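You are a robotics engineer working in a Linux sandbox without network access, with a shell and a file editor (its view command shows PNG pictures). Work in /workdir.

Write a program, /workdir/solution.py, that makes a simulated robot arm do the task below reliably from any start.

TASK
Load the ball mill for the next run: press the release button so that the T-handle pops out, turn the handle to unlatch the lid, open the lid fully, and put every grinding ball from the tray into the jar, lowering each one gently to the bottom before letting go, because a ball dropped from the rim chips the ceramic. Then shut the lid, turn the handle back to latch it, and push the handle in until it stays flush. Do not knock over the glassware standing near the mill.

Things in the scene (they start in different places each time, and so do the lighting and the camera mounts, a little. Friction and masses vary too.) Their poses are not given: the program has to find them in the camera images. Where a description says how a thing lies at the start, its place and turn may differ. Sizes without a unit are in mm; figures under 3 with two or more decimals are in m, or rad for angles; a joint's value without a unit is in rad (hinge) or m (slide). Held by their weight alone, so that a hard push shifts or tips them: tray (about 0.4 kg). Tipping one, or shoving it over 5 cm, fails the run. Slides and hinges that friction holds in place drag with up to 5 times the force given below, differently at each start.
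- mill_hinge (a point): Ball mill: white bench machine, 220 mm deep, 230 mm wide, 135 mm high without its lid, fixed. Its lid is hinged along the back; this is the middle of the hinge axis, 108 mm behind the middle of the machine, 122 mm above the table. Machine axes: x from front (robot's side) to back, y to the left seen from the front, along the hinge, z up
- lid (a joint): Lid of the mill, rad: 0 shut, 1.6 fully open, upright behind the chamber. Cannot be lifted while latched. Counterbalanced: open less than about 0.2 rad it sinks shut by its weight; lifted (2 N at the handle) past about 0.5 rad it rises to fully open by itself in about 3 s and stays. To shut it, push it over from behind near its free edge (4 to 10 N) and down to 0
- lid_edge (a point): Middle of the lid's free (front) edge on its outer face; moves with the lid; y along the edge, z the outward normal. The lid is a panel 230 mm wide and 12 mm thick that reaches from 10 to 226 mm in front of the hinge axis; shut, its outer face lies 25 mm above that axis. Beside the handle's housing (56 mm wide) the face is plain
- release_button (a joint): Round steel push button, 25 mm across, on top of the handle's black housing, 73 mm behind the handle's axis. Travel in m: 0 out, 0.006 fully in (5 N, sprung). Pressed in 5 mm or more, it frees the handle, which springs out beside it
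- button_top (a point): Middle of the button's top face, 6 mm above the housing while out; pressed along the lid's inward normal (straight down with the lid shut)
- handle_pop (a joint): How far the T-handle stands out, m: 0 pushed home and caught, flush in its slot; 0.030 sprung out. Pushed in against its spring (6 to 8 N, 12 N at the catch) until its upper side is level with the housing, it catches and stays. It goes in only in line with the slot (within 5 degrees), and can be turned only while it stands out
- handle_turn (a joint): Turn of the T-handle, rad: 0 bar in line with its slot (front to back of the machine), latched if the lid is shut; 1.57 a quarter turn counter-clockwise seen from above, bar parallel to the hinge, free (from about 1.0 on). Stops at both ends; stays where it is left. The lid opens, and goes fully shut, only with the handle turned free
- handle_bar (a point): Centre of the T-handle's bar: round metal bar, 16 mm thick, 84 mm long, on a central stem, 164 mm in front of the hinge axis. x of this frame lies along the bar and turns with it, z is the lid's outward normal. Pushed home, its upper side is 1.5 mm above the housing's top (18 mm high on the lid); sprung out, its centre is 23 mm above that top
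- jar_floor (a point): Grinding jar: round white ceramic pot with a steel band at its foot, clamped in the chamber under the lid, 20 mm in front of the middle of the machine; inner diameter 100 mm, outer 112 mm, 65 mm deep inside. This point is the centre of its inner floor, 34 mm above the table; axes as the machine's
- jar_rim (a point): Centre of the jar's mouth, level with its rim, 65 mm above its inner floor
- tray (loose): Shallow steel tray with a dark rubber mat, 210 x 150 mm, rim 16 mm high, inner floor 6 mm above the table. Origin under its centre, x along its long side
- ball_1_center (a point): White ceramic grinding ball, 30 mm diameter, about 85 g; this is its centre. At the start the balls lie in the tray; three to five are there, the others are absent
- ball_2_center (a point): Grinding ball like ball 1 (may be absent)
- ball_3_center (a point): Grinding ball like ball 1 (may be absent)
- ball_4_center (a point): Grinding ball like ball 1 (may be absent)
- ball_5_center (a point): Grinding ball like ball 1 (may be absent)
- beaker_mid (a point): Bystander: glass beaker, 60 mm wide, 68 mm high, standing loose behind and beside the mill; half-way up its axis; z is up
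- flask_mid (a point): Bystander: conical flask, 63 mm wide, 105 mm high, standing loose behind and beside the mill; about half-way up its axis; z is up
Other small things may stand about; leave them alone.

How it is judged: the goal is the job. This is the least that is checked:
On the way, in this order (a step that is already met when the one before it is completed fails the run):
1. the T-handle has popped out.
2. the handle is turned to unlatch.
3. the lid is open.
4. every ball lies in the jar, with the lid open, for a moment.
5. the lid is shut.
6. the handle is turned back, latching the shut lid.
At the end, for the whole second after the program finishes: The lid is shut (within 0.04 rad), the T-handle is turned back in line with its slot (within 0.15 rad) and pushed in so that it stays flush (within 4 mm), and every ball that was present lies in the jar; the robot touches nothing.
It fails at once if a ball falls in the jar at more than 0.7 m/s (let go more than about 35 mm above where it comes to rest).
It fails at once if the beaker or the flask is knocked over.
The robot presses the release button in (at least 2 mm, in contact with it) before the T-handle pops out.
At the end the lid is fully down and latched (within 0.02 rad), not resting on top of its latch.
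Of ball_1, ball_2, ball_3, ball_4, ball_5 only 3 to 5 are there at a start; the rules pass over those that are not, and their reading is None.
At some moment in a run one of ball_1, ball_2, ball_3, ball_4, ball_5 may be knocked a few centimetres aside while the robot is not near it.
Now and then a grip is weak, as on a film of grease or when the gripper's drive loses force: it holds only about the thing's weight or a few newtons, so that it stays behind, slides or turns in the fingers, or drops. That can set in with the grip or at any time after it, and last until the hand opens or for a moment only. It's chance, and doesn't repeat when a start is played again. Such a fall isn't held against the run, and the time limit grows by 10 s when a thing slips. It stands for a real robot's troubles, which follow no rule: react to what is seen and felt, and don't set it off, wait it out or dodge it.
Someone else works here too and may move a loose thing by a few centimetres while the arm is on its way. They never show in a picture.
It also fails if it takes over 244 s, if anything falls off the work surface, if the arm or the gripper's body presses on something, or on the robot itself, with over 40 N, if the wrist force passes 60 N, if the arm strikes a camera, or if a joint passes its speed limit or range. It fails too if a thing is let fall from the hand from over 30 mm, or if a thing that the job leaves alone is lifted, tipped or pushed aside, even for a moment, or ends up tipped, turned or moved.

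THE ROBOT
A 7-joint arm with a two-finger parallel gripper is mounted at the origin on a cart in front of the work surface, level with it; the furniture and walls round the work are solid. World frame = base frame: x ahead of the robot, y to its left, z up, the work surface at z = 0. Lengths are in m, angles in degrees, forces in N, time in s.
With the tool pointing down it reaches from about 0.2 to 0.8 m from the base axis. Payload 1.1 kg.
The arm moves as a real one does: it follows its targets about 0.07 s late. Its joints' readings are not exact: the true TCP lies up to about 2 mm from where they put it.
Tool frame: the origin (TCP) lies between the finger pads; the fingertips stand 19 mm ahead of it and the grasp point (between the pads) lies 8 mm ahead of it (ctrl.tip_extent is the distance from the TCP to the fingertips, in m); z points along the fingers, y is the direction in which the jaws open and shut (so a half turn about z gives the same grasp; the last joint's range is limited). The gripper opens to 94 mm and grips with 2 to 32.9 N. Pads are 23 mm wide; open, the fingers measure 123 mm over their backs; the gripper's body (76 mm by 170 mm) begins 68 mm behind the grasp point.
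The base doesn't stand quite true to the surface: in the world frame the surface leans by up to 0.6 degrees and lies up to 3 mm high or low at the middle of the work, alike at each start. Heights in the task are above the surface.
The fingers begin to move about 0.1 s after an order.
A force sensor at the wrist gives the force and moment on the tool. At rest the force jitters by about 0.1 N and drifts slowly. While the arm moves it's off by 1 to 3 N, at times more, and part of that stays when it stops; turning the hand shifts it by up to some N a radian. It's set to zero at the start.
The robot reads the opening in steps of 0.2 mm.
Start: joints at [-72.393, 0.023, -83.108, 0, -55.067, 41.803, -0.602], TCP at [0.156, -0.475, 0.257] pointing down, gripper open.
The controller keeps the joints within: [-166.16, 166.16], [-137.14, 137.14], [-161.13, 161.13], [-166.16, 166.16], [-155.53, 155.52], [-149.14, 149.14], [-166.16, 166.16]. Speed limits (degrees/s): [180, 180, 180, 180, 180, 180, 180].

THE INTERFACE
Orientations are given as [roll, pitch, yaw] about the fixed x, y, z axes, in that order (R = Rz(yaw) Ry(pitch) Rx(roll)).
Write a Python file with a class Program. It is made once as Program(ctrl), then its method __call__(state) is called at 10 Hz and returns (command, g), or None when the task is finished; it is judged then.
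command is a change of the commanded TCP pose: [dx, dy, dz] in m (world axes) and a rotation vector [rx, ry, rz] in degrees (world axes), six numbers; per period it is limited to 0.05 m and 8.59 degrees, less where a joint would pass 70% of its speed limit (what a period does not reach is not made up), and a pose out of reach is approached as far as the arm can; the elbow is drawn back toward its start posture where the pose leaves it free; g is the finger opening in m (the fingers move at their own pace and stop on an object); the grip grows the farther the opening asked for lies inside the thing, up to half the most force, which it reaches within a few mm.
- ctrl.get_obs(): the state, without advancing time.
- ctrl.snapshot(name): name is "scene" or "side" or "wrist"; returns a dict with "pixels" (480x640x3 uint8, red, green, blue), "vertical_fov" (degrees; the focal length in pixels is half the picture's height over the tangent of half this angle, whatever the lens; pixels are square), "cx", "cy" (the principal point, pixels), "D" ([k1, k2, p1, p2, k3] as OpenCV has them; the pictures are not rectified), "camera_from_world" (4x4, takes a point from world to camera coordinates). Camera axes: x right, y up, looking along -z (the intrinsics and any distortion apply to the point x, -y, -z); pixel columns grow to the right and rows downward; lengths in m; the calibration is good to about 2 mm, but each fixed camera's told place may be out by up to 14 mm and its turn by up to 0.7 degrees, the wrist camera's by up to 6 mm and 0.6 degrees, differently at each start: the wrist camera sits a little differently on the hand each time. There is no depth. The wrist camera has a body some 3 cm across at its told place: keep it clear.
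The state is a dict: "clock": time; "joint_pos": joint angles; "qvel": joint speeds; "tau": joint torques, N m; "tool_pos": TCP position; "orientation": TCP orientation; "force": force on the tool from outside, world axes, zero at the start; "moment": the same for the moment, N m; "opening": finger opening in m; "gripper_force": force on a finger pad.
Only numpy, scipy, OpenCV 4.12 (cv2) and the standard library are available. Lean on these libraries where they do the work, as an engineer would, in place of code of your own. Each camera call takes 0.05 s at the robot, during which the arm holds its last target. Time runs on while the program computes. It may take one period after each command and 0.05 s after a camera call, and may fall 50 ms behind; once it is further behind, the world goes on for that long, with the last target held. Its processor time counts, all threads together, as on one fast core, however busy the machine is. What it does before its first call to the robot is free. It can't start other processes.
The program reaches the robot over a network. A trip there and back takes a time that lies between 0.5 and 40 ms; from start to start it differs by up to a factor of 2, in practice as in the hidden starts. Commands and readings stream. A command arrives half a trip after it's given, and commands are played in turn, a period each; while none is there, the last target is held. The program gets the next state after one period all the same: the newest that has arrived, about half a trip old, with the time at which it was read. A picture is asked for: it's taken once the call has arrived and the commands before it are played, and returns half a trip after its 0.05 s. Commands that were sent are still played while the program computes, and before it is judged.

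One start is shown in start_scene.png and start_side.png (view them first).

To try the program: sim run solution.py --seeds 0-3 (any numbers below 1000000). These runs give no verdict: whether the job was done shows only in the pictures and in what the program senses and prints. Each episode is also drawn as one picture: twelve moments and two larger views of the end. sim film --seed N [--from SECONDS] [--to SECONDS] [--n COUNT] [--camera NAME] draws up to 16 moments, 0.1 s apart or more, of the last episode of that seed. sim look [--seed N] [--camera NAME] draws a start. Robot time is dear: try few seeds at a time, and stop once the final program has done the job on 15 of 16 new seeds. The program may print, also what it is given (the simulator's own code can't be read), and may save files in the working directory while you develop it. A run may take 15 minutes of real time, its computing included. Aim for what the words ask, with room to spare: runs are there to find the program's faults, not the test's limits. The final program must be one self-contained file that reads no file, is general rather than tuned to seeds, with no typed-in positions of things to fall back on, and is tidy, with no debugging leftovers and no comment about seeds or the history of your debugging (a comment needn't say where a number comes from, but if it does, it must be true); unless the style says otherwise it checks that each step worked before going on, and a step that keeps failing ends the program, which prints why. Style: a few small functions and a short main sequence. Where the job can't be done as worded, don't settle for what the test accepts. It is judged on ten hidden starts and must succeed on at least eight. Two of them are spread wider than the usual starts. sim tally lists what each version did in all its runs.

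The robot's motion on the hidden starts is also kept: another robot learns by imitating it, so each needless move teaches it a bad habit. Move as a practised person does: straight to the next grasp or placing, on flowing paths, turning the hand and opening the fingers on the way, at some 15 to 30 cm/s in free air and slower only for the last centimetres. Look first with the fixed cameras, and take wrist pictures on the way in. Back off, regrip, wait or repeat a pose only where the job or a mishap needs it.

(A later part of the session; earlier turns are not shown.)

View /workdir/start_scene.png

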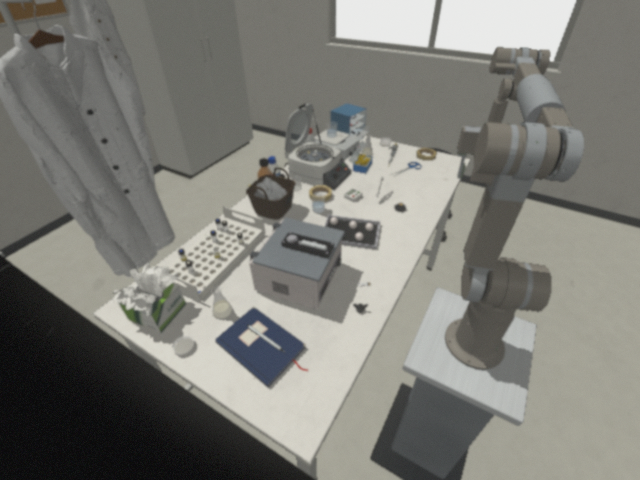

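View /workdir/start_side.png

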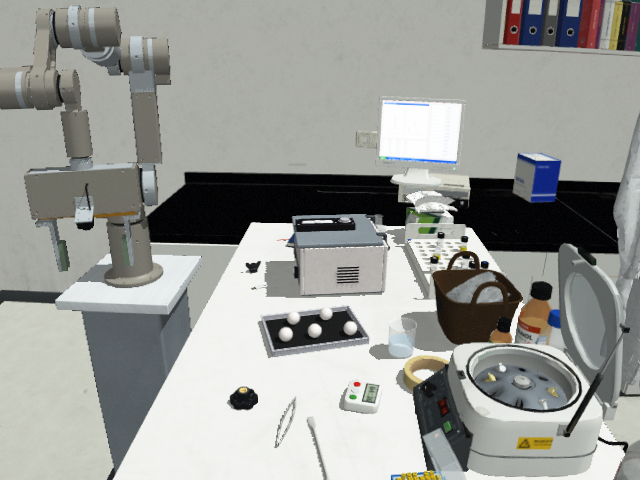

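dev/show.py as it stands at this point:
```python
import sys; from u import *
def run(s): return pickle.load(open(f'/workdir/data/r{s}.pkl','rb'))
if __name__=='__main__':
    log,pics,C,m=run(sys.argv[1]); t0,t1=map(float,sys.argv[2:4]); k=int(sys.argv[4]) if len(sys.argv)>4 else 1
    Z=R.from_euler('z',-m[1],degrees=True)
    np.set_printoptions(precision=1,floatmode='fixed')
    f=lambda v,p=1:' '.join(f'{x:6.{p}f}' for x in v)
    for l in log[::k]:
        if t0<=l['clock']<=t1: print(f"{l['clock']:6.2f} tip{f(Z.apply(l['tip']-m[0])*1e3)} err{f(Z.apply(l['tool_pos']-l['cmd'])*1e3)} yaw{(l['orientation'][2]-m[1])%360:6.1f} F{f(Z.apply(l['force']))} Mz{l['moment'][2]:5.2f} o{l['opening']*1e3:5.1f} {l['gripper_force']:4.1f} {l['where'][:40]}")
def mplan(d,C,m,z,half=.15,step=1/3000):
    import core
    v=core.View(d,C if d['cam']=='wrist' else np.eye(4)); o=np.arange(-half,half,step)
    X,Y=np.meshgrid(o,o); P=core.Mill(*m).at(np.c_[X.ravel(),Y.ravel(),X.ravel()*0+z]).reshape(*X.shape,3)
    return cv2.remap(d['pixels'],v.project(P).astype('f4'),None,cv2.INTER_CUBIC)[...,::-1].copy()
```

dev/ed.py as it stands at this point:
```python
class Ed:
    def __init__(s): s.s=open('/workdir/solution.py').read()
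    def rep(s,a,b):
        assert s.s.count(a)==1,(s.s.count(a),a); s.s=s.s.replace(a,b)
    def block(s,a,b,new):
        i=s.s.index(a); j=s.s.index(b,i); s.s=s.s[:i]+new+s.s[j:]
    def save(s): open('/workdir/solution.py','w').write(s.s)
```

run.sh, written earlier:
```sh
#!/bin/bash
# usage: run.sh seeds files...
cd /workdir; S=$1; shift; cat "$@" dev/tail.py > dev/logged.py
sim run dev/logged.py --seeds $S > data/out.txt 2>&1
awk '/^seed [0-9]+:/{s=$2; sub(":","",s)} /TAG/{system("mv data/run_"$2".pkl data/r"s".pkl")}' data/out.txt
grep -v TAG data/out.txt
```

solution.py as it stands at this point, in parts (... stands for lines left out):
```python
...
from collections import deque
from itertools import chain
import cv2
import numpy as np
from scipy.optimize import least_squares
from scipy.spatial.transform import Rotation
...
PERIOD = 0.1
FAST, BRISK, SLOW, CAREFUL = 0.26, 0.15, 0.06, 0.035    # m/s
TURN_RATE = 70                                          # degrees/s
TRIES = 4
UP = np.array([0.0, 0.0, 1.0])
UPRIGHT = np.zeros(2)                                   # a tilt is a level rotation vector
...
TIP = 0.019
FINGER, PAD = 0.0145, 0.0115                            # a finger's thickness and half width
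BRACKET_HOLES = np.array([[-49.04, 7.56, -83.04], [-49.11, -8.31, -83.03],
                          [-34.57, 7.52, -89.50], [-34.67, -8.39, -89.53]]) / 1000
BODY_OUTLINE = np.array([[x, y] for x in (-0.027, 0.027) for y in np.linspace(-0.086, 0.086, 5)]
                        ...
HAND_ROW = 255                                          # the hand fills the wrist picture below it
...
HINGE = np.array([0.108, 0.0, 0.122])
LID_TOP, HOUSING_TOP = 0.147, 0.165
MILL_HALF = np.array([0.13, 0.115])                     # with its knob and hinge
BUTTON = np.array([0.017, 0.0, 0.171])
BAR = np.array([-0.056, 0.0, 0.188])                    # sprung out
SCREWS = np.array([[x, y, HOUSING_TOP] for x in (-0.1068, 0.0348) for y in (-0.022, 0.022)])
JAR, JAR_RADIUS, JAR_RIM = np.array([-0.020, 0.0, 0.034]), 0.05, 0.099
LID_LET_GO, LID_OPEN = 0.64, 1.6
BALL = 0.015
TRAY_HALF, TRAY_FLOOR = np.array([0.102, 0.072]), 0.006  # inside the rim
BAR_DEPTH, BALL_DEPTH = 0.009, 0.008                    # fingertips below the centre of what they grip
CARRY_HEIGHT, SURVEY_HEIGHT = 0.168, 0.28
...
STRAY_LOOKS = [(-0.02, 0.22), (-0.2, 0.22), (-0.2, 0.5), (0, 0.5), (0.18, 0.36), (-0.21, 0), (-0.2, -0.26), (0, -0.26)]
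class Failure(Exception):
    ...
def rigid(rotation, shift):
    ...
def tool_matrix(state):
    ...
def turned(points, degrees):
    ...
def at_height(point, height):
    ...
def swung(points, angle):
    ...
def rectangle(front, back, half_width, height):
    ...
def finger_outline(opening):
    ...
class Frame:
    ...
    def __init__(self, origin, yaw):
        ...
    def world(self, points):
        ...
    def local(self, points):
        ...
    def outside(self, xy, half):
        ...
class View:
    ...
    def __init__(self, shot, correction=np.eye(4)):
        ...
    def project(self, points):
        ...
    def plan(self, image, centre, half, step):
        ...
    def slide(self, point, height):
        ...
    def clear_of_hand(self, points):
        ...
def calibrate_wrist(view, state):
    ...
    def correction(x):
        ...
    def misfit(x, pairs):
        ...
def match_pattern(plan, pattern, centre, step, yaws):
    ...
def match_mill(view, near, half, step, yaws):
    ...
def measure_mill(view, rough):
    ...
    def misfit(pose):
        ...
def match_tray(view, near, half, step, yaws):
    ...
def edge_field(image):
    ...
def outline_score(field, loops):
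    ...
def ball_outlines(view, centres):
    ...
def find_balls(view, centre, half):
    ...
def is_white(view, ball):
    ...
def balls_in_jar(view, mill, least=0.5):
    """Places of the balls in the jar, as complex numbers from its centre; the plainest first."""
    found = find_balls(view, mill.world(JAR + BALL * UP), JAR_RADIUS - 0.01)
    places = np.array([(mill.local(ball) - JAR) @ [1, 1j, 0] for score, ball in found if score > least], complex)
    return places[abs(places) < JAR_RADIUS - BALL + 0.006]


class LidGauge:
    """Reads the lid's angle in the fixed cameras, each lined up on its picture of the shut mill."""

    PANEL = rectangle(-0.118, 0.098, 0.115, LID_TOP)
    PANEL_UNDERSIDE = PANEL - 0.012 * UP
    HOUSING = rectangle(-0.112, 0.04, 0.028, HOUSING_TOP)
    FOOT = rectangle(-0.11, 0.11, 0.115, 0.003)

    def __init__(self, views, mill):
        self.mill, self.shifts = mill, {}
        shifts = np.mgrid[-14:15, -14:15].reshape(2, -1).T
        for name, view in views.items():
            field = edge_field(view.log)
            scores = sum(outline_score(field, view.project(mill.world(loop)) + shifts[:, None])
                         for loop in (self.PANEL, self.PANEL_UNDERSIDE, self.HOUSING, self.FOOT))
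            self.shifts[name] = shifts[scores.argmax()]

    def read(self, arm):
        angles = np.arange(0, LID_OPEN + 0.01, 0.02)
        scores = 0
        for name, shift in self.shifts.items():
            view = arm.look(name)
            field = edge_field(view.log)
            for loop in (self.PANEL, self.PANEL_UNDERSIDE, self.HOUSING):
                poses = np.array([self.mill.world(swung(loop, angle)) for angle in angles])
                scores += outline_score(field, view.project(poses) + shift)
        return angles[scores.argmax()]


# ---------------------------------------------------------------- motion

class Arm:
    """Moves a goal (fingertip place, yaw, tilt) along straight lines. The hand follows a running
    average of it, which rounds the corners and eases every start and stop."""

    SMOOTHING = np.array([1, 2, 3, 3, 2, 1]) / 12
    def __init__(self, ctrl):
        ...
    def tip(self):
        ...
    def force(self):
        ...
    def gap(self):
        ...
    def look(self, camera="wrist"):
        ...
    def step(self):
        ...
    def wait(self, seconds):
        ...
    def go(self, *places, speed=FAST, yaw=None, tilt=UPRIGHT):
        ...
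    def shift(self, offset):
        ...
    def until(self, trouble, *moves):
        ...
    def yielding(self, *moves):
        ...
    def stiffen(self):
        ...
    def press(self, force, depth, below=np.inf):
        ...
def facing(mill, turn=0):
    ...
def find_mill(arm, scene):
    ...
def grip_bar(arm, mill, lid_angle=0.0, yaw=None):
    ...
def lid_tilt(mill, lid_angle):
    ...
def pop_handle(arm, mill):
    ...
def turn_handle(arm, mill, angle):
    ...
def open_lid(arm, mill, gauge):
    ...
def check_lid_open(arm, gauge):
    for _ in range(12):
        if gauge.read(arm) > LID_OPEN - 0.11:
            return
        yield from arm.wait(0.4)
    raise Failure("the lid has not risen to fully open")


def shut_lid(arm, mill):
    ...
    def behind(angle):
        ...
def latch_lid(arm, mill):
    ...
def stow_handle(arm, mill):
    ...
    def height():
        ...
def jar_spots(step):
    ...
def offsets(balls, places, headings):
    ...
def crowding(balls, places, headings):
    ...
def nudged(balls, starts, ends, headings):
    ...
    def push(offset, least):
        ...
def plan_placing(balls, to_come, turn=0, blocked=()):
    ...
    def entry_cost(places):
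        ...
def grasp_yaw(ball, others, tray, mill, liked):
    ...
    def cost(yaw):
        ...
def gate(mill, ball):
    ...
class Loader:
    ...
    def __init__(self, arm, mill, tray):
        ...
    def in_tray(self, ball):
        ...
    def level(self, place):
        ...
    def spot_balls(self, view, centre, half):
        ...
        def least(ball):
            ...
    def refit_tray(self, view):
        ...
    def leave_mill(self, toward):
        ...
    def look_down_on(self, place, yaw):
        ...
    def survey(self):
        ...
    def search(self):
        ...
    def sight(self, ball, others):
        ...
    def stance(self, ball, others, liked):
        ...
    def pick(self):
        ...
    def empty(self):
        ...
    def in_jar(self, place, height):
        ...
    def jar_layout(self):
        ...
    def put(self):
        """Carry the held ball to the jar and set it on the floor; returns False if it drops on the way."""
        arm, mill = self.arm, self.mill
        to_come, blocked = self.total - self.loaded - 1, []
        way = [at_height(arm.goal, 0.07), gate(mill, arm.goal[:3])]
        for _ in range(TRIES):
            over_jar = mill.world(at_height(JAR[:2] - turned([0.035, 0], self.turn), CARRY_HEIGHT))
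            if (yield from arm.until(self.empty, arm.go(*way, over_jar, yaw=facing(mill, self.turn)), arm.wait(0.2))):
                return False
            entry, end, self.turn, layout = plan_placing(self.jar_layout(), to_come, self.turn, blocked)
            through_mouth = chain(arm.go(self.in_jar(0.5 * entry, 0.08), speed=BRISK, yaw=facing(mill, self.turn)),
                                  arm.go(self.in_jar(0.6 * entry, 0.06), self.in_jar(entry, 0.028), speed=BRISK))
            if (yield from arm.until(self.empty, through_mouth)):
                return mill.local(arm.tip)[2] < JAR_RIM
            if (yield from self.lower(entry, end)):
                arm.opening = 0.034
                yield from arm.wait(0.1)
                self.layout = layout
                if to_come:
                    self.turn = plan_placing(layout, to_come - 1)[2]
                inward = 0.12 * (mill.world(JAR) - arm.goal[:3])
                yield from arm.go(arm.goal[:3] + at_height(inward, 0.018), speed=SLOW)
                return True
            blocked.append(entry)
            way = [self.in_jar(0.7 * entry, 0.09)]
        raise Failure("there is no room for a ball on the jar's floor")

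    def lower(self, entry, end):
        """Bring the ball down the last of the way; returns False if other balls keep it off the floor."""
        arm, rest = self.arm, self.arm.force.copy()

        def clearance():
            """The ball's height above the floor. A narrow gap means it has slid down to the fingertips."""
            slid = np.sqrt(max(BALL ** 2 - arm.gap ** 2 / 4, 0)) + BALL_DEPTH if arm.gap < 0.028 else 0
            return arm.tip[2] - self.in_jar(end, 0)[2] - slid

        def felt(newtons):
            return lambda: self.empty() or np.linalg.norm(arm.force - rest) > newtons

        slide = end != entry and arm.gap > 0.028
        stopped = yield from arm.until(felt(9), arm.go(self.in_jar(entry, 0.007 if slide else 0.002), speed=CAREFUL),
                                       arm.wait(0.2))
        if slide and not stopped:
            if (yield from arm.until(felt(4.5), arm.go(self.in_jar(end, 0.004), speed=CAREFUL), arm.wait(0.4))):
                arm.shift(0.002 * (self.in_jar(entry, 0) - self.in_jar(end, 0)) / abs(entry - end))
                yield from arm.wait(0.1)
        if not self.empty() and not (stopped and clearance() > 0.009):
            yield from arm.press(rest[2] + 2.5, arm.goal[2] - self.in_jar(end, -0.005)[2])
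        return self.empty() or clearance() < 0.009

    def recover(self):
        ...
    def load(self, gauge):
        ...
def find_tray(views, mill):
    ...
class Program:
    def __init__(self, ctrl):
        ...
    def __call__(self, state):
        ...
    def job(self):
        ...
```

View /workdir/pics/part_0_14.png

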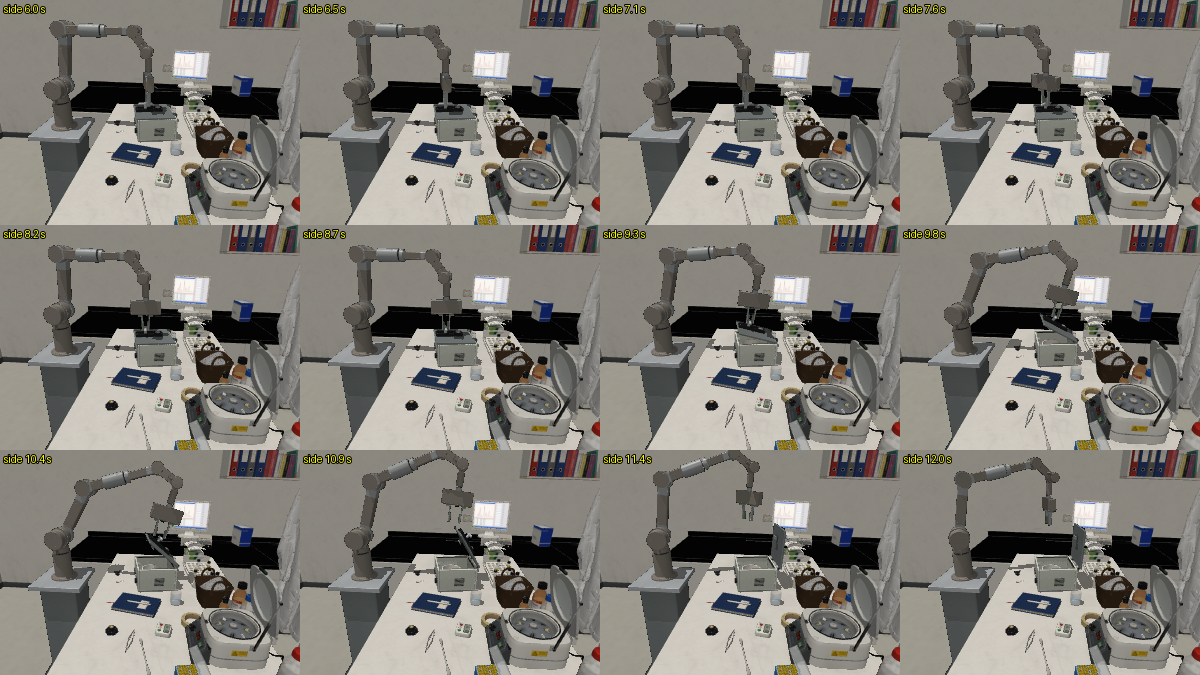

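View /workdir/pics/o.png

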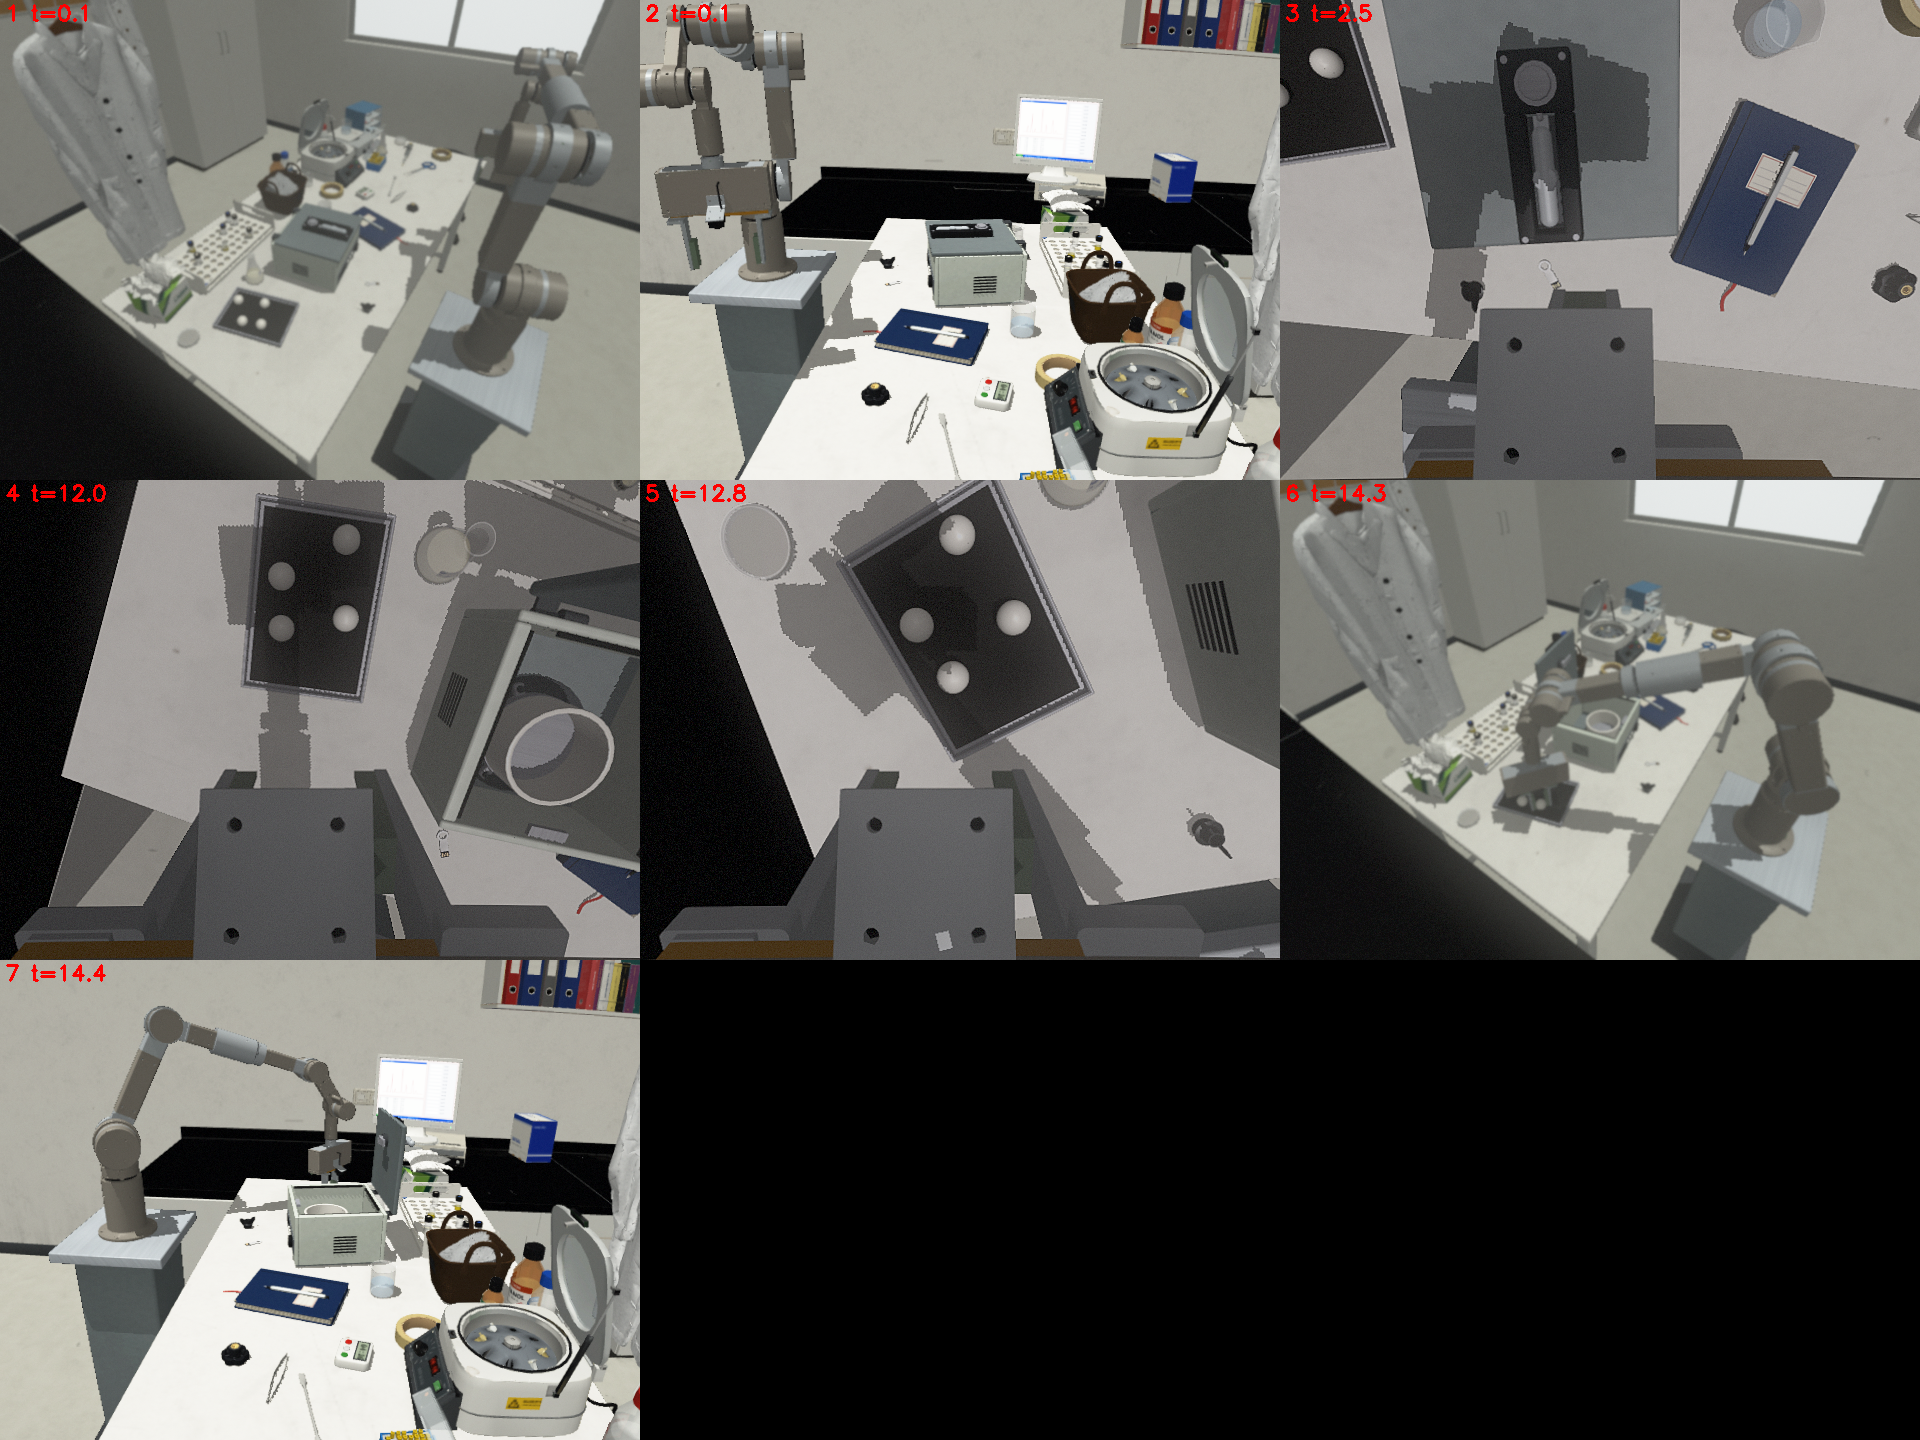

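```bash
cd /workdir/dev; cat > t11.py <<'E'
import sys; sys.path.insert(0,'..')
from show import *
import solution as S, os
A=np.arange(0,1.61,.02)
def sc(g,views):
    s=0
    for n,v in views.items():
        f=S.edge_field(v.log)
        for loop in (g.PANEL,g.PANEL_UNDERSIDE,g.HOUSING):
            s=s+S.outline_score(f,v.project(np.array([g.mill.world(S.swung(loop,a)) for a in A]))+g.shifts[n])
    return s
for s in [2,3,5,6,7,8,9,10,11,12,13,14]:
    log,pics,C,m=run(s); M=S.Frame(*m)
    idx=[i for i,p in enumerate(pics) if p['cam']=='scene']
    V=lambda i:{'scene':S.View(pics[i]),'side':S.View(pics[i+1])}
    g=S.LidGauge(V(idx[0]),M); s0=sc(g,V(idx[0]))
    for i in idx[:2]:
        s1=sc(g,V(i)); o=[]
        for w in (0,.5,.65):
            x=s1-w*s0; b=x.argmax(); o.append(f"{A[b]:.2f} {x[b]:.2f} next {x[abs(A-A[b])>.12].max():.2f}@{A[abs(A-A[b])>.12][x[abs(A-A[b])>.12].argmax()]:.2f}")
        print(s,i,' | '.join(o))
E
python3 t11.py
```

```text
2 1 0.00 3.50 next 1.24@0.78 | 0.00 1.75 next 0.62@0.78 | 0.00 1.22 next 0.43@0.78
2 6 1.54 2.72 next 1.91@1.42 | 1.56 2.80 next 2.01@1.44 | 1.56 2.82 next 2.02@1.44
3 1 0.00 3.50 next 1.24@0.14 | 0.00 1.75 next 0.62@0.14 | 0.00 1.22 next 0.43@0.14
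3 6 1.60 2.57 next 2.16@0.04 | 1.60 2.68 next 1.63@1.48 | 1.60 2.72 next 1.63@1.48
5 1 0.00 3.20 next 0.89@0.14 | 0.00 1.60 next 0.44@0.14 | 0.00 1.12 next 0.31@0.14
5 6 1.60 3.06 next 1.98@0.00 | 1.60 3.12 next 1.92@1.48 | 1.60 3.13 next 1.93@1.48
6 1 0.00 3.16 next 0.79@0.14 | 0.00 1.58 next 0.39@0.14 | 0.00 1.11 next 0.28@0.14
6 6 1.60 3.27 next 2.12@1.46 | 1.60 3.52 next 2.18@1.48 | 1.60 3.59 next 2.21@1.48
7 1 0.02 3.56 next 1.16@0.14 | 0.02 1.78 next 0.58@0.14 | 0.02 1.24 next 0.41@0.14
7 7 1.60 2.67 next 2.22@1.48 | 1.60 2.68 next 2.25@1.48 | 1.60 2.68 next 2.26@1.48
8 1 0.00 3.51 next 1.21@0.14 | 0.00 1.75 next 0.60@0.14 | 0.00 1.23 next 0.42@0.14
8 6 1.60 3.07 next 1.74@0.00 | 1.60 3.18 next 1.67@1.48 | 1.60 3.21 next 1.72@1.48
9 1 0.00 3.43 next 1.14@0.14 | 0.00 1.71 next 0.57@0.14 | 0.00 1.20 next 0.40@0.14
9 6 1.60 2.41 next 1.83@0.00 | 1.60 2.41 next 1.11@1.48 | 1.60 2.41 next 1.10@1.48
10 1 0.00 3.41 next 1.20@0.74 | 0.00 1.70 next 0.60@0.74 | 0.00 1.19 next 0.42@0.74
10 6 1.54 2.78 next 1.92@1.42 | 1.54 2.51 next 1.64@1.42 | 1.54 2.43 next 1.56@1.42
11 1 0.00 3.23 next 1.09@0.14 | 0.00 1.62 next 0.55@0.14 | 0.00 1.13 next 0.38@0.14
11 6 1.56 2.17 next 1.44@1.44 | 1.56 2.32 next 1.59@1.44 | 1.56 2.36 next 1.64@1.44
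12 1 0.00 3.66 next 0.61@0.52 | 0.00 1.83 next 0.30@0.52 | 0.00 1.28 next 0.21@0.52
12 6 1.60 2.75 next 2.10@0.00 | 1.60 2.66 next 1.54@1.48 | 1.60 2.63 next 1.51@1.48
13 1 0.00 3.58 next 0.85@0.64 | 0.00 1.79 next 0.43@0.64 | 0.00 1.25 next 0.30@0.64
13 6 1.52 2.67 next 1.63@0.00 | 1.52 2.60 next 1.38@1.38 | 1.52 2.57 next 1.37@1.38
14 1 0.00 3.79 next 1.25@0.14 | 0.00 1.90 next 0.62@0.14 | 0.00 1.33 next 0.44@0.14
14 6 0.02 2.34 next 1.96@1.58 | 1.60 1.76 next 0.67@0.18 | 1.60 1.71 next 0.54@0.18
```

```bash
cd /workdir/dev; cat > e25.py <<'E'
from ed import *
e=Ed()
e.block('''            self.shifts[name] = shifts[scores.argmax()]''','''# ---------------------------------------------------------------- motion''','''            self.shifts[name] = shifts[scores.argmax()]
        self.shut = self.scores(views)

    def scores(self, views):
        """How well the lid's outline at each angle fits the pictures."""
        loops = [np.array([self.mill.world(swung(loop, angle)) for angle in self.ANGLES])
                 for loop in (self.PANEL, self.PANEL_UNDERSIDE, self.HOUSING)]
        fields = {name: edge_field(view.log) for name, view in views.items()}
        return sum(outline_score(fields[name], view.project(poses) + self.shifts[name])
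                   for name, view in views.items() for poses in loops)

    def read(self, arm):
        """Edges that were there with the lid shut count half: the chamber's rim looks like a shut lid."""
        scores = self.scores({name: arm.look(name) for name in self.shifts})
        return self.ANGLES[(scores - self.shut / 2).argmax()]


''')
e.rep('''    FOOT = rectangle(-0.11, 0.11, 0.115, 0.003)
''','''    FOOT = rectangle(-0.11, 0.11, 0.115, 0.003)
    ANGLES = np.linspace(0, LID_OPEN, 81)
''')
e.rep('''    for _ in range(12):
        if gauge.read(arm) > LID_OPEN - 0.11:
            return
''','''    """Wait, if need be, until the lid has risen to its stop."""
    angle = 0
    for _ in range(12):
        before, angle = angle, gauge.read(arm)
        if angle > LID_OPEN - 0.11 or before >= angle > LID_OPEN - 0.25:
            return
''')
e.rep("inward = 0.12 *","inward = 0.2 *")
e.rep("yield from arm.press(rest[2] + 2.5, arm.goal[2] - self.in_jar(end, -0.005)[2])","floor = self.in_jar(end, 0)[2]\n            yield from arm.press(rest[2] + 2.5, arm.goal[2] - floor + 0.005, below=floor + 0.005)")
e.save()
E
python3 e25.py; cd ..; dev/run.sh 14-19 solution.py | grep -v -e plan_placing -e spot_balls; sim tally | tail -2
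```

```text
seed 14: ran (60.07 s)
  peaks (forces smoothed over 0.04 s; joint_speed as a share of its limit): {'wrist_N': 19.52, 'joint_speed': 0.51}; upsets: ['ball_5 knocked at 45.7 s']
  printed:
    2.5 measure_mill ([572, -40, -1], np.float64(10.3))
    4.7   press [17.2, -0.4, 163.9] [-3.2  0.4 12. ]
    11.9 refit_tray (True, [583, 257, 11], 17.5)
    14.2 read 1.6
    18.1   press [-2.8, -17.4, 43.4] [-1.9 -1.7 12.2]
    27.0   press [-11.4, 10.3, 43.6] [-4.2  0.3  5.6]
    36.1   press [-19.7, -14.5, 44.4] [-0.7  0.9  3.5]
    44.2   press [-36.0, 15.8, 44.5] [-2.9 -1.3 15.5]
    51.2   press [-78.0, -67.0, 147.1] [-1.6  0.3  6.4]
    57.4   press [-55.8, -0.3, 164.4] [-3.7  0.6 15. ]
    {'find_mill': 3, 'pop_handle': 13, 'turn_handle': 7, 'open_lid': 6, 'load/survey': 3, 'load/pick': 3, 'load/put': 17, 'load/go': 5, 'shut_lid': 8, 'latch_lid': 7, 'stow_handle': 18, '': 0}
seed 15: ran (77.69 s, 0.31 s of it while the program computed)
  peaks (forces smoothed over 0.04 s; joint_speed as a share of its limit): {'wrist_N': 20.35, 'joint_speed': 0.41}; upsets: ['ball_4 knocked at 30.6 s']
  printed:
    2.5 measure_mill ([606, -64, -1], np.float64(-13.2))
    4.7   press [17.4, -0.1, 163.6] [-4.3  0.5 13.1]
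    12.5 refit_tray (True, [471, 366, 11], 15.0)
    14.8 read 1.56
    18.8   press [-1.8, -5.8, 42.6] [-1.3  0.2  7.5]
    29.0   press [-12.7, 12.2, 43.0] [-2.4 -0.2  5.2]
    31.9 refit_tray (True, [481, 379, 11], 15.0)
    36.0 refit_tray (True, [476, 367, 11], 12.5)
    47.5   press [-20.7, 13.6, 39.4] [-8.7 -0.4  1.5]
    50.3 refit_tray (True, [489, 356, 11], 5.0)
    61.6   press [-24.4, -13.1, 39.9] [-0.9  0.6  6.4]
    68.6   press [-77.7, -66.1, 146.8] [-2.2 -0.2  6.9]
    74.9   press [-55.1, -0.4, 163.8] [-4.5 -2.2 14.8]
    {'find_mill': 3, 'pop_handle': 15, 'turn_handle': 13, 'open_lid': 8, 'load/survey': 5, 'load/pick': 8, 'load/put': 10, 'load/go': 10, 'load/search': 3, 'shut_lid': 9, 'latch_lid': 10, 'stow_handle': 20, '': 0}
seed 16: ran (69.23 s, 0.06 s of it while the program computed)
  peaks (forces smoothed over 0.04 s; joint_speed as a share of its limit): {'wrist_N': 19.75, 'joint_speed': 0.49}
  printed:
    2.8 measure_mill ([556, 58, -1], np.float64(-4.2))
    5.0   press [17.3, -0.2, 163.5] [-2.9 -0.1 12.7]
    12.8 refit_tray (True, [412, -325, 11], 5.0)
    15.1 read 1.52
    19.8   press [-3.0, -17.2, 37.8] [-0.8  0.   5.2]
    28.4   press [-43.2, -0.4, 38.7] [-0.9 -0.5  5. ]
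    36.8   press [-30.2, -10.7, 40.1] [-0.1  0.5  2.7]
    45.9   press [-12.9, 5.4, 39.2] [-0.7  1.9  5.2]
    54.1   press [-3.2, 16.8, 41.6] [-1.4  1.9  7.4]
    60.1   press [-77.7, -65.8, 146.7] [-1.7  1.5  6.8]
    66.4   press [-55.8, -0.4, 163.9] [-4.4 -0.7 16.6]
    {'find_mill': 2, 'pop_handle': 15, 'turn_handle': 8, 'open_lid': 7, 'load/survey': 3, 'load/pick': 17, 'load/put': 8, 'load/go': 13, 'shut_lid': 9, 'latch_lid': 8, 'stow_handle': 21, '': 0}
seed 17: ran (59.63 s, 0.05 s of it while the program computed)
  peaks (forces smoothed over 0.04 s; joint_speed as a share of its limit): {'wrist_N': 18.81, 'joint_speed': 0.43}; upsets: ['ball_4 knocked at 38.2 s']
  printed:
    2.5 measure_mill ([552, -37, -1], np.float64(-3.7))
    4.6   press [17.3, -0.3, 164.3] [-3.  -0.1 11.8]
    12.2 refit_tray (True, [469, 353, 11], 20.0)
    15.2 read 1.6
    19.0   press [-2.8, -17.6, 43.2] [-2.4 -1.1 13.1]
    26.9   press [-42.8, -0.8, 43.6] [-1.8  0.5 13.7]
    36.5   press [-18.2, -2.5, 44.2] [-0.9 -0.   2.7]
    44.6   press [0.5, 2.5, 43.9] [-2.2  0.3 13. ]
    50.7   press [-77.9, -67.6, 147.5] [-1.9 -0.2  8.8]
    56.9   press [-55.9, -0.3, 164.8] [-4.5 -0.2 16.3]
    {'find_mill': 3, 'pop_handle': 12, 'turn_handle': 6, 'open_lid': 9, 'load/survey': 4, 'load/pick': 10, 'load/put': 14, 'load/go': 1, 'shut_lid': 8, 'latch_lid': 10, 'stow_handle': 19, '': 0}
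seed 18: ran (66.34 s, 0.16 s of it while the program computed)
  peaks (forces smoothed over 0.04 s; joint_speed as a share of its limit): {'wrist_N': 19.81, 'joint_speed': 0.44}; upsets: ['ball_3 knocked at 7.0 s']
  printed:
    2.7 measure_mill ([589, 29, -1], np.float64(-12.1))
    4.9   press [17.3, -0.1, 163.8] [-2.8  0.1 11.3]
    12.3 refit_tray (True, [502, 367, 11], 7.5)
    14.7 read 1.6
    18.5   press [-2.9, -17.4, 42.6] [-1.2 -1.1  9.2]
    20.8 refit_tray (True, [508, 363, 11], 10.0)
    26.3   press [-43.0, -1.0, 42.7] [-1.1 -2.7 10.3]
    34.2   press [-28.1, -11.3, 43.0] [-5.   2.5 14.5]
    43.7   press [-15.8, 3.8, 43.9] [ 0.2 -0.7  2. ]
    51.2   press [-2.5, 16.6, 43.4] [-0.9  0.  12.7]
    57.2   press [-77.8, -65.1, 146.9] [-0.8 -1.1  6.9]
    63.5   press [-55.8, -0.4, 164.1] [-4.6 -1.8 16.1]
    {'find_mill': 3, 'pop_handle': 13, 'turn_handle': 11, 'open_lid': 8, 'load/survey': 4, 'load/pick': 5, 'load/put': 16, 'load/go': 7, 'shut_lid': 9, 'latch_lid': 8, 'stow_handle': 20, '': 1}
seed 19: ran (68.95 s, 0.06 s of it while the program computed)
  peaks (forces smoothed over 0.04 s; joint_speed as a share of its limit): {'wrist_N': 17.11, 'joint_speed': 0.4}; upsets: ['ball_5 knocked at 11.0 s']
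  printed:
    2.6 measure_mill ([600, -38, -2], np.float64(-12.9))
    4.7   press [17.4, -0.1, 164.9] [-2.6  0.5 11. ]
    12.4 refit_tray (True, [388, 350, 11], 7.5)
    14.8 read 1.6
    18.9   press [-3.1, -17.4, 41.1] [-1.6 -0.   6.5]
    27.2   press [-42.4, 5.6, 42.6] [-0.8 -0.6  8.1]
    35.7   press [-28.3, -9.1, 41.9] [-1.7 -0.7  9.3]
    45.6   press [-15.6, 3.8, 41.4] [-0.3  0.7  5.5]
    54.1   press [-0.8, 12.2, 42.4] [ 3.4  1.8 10.7]
    60.0   press [-77.7, -65.7, 148.2] [-0.9  0.5  5.1]
    66.2   press [-55.3, 0.1, 165.1] [-3.  -2.5 13.9]
    {'find_mill': 3, 'pop_handle': 12, 'turn_handle': 6, 'open_lid': 8, 'load/survey': 3, 'load/pick': 3, 'load/put': 15, 'load/go': 6, 'shut_lid': 8, 'latch_lid': 7, 'stow_handle': 16, '': 0}
seed 14 drawn, picture: /workdir/pics/film_40_14.png
seed 15 drawn, picture: /workdir/pics/film_40_15.png
seed 16 drawn, picture: /workdir/pics/film_40_16.png
seed 17 drawn, picture: /workdir/pics/film_40_17.png
seed 18 drawn, picture: /workdir/pics/film_40_18.png
seed 19 drawn, picture: /workdir/pics/film_40_19.png
6 run
version 12, dev/logged.py: 6 runs, on seeds 14-19; peak wrist force 20 N, highest fall 16 mm, largest shift of a thing to be left alone 294 mm
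The program as it stands hasn't run.
```

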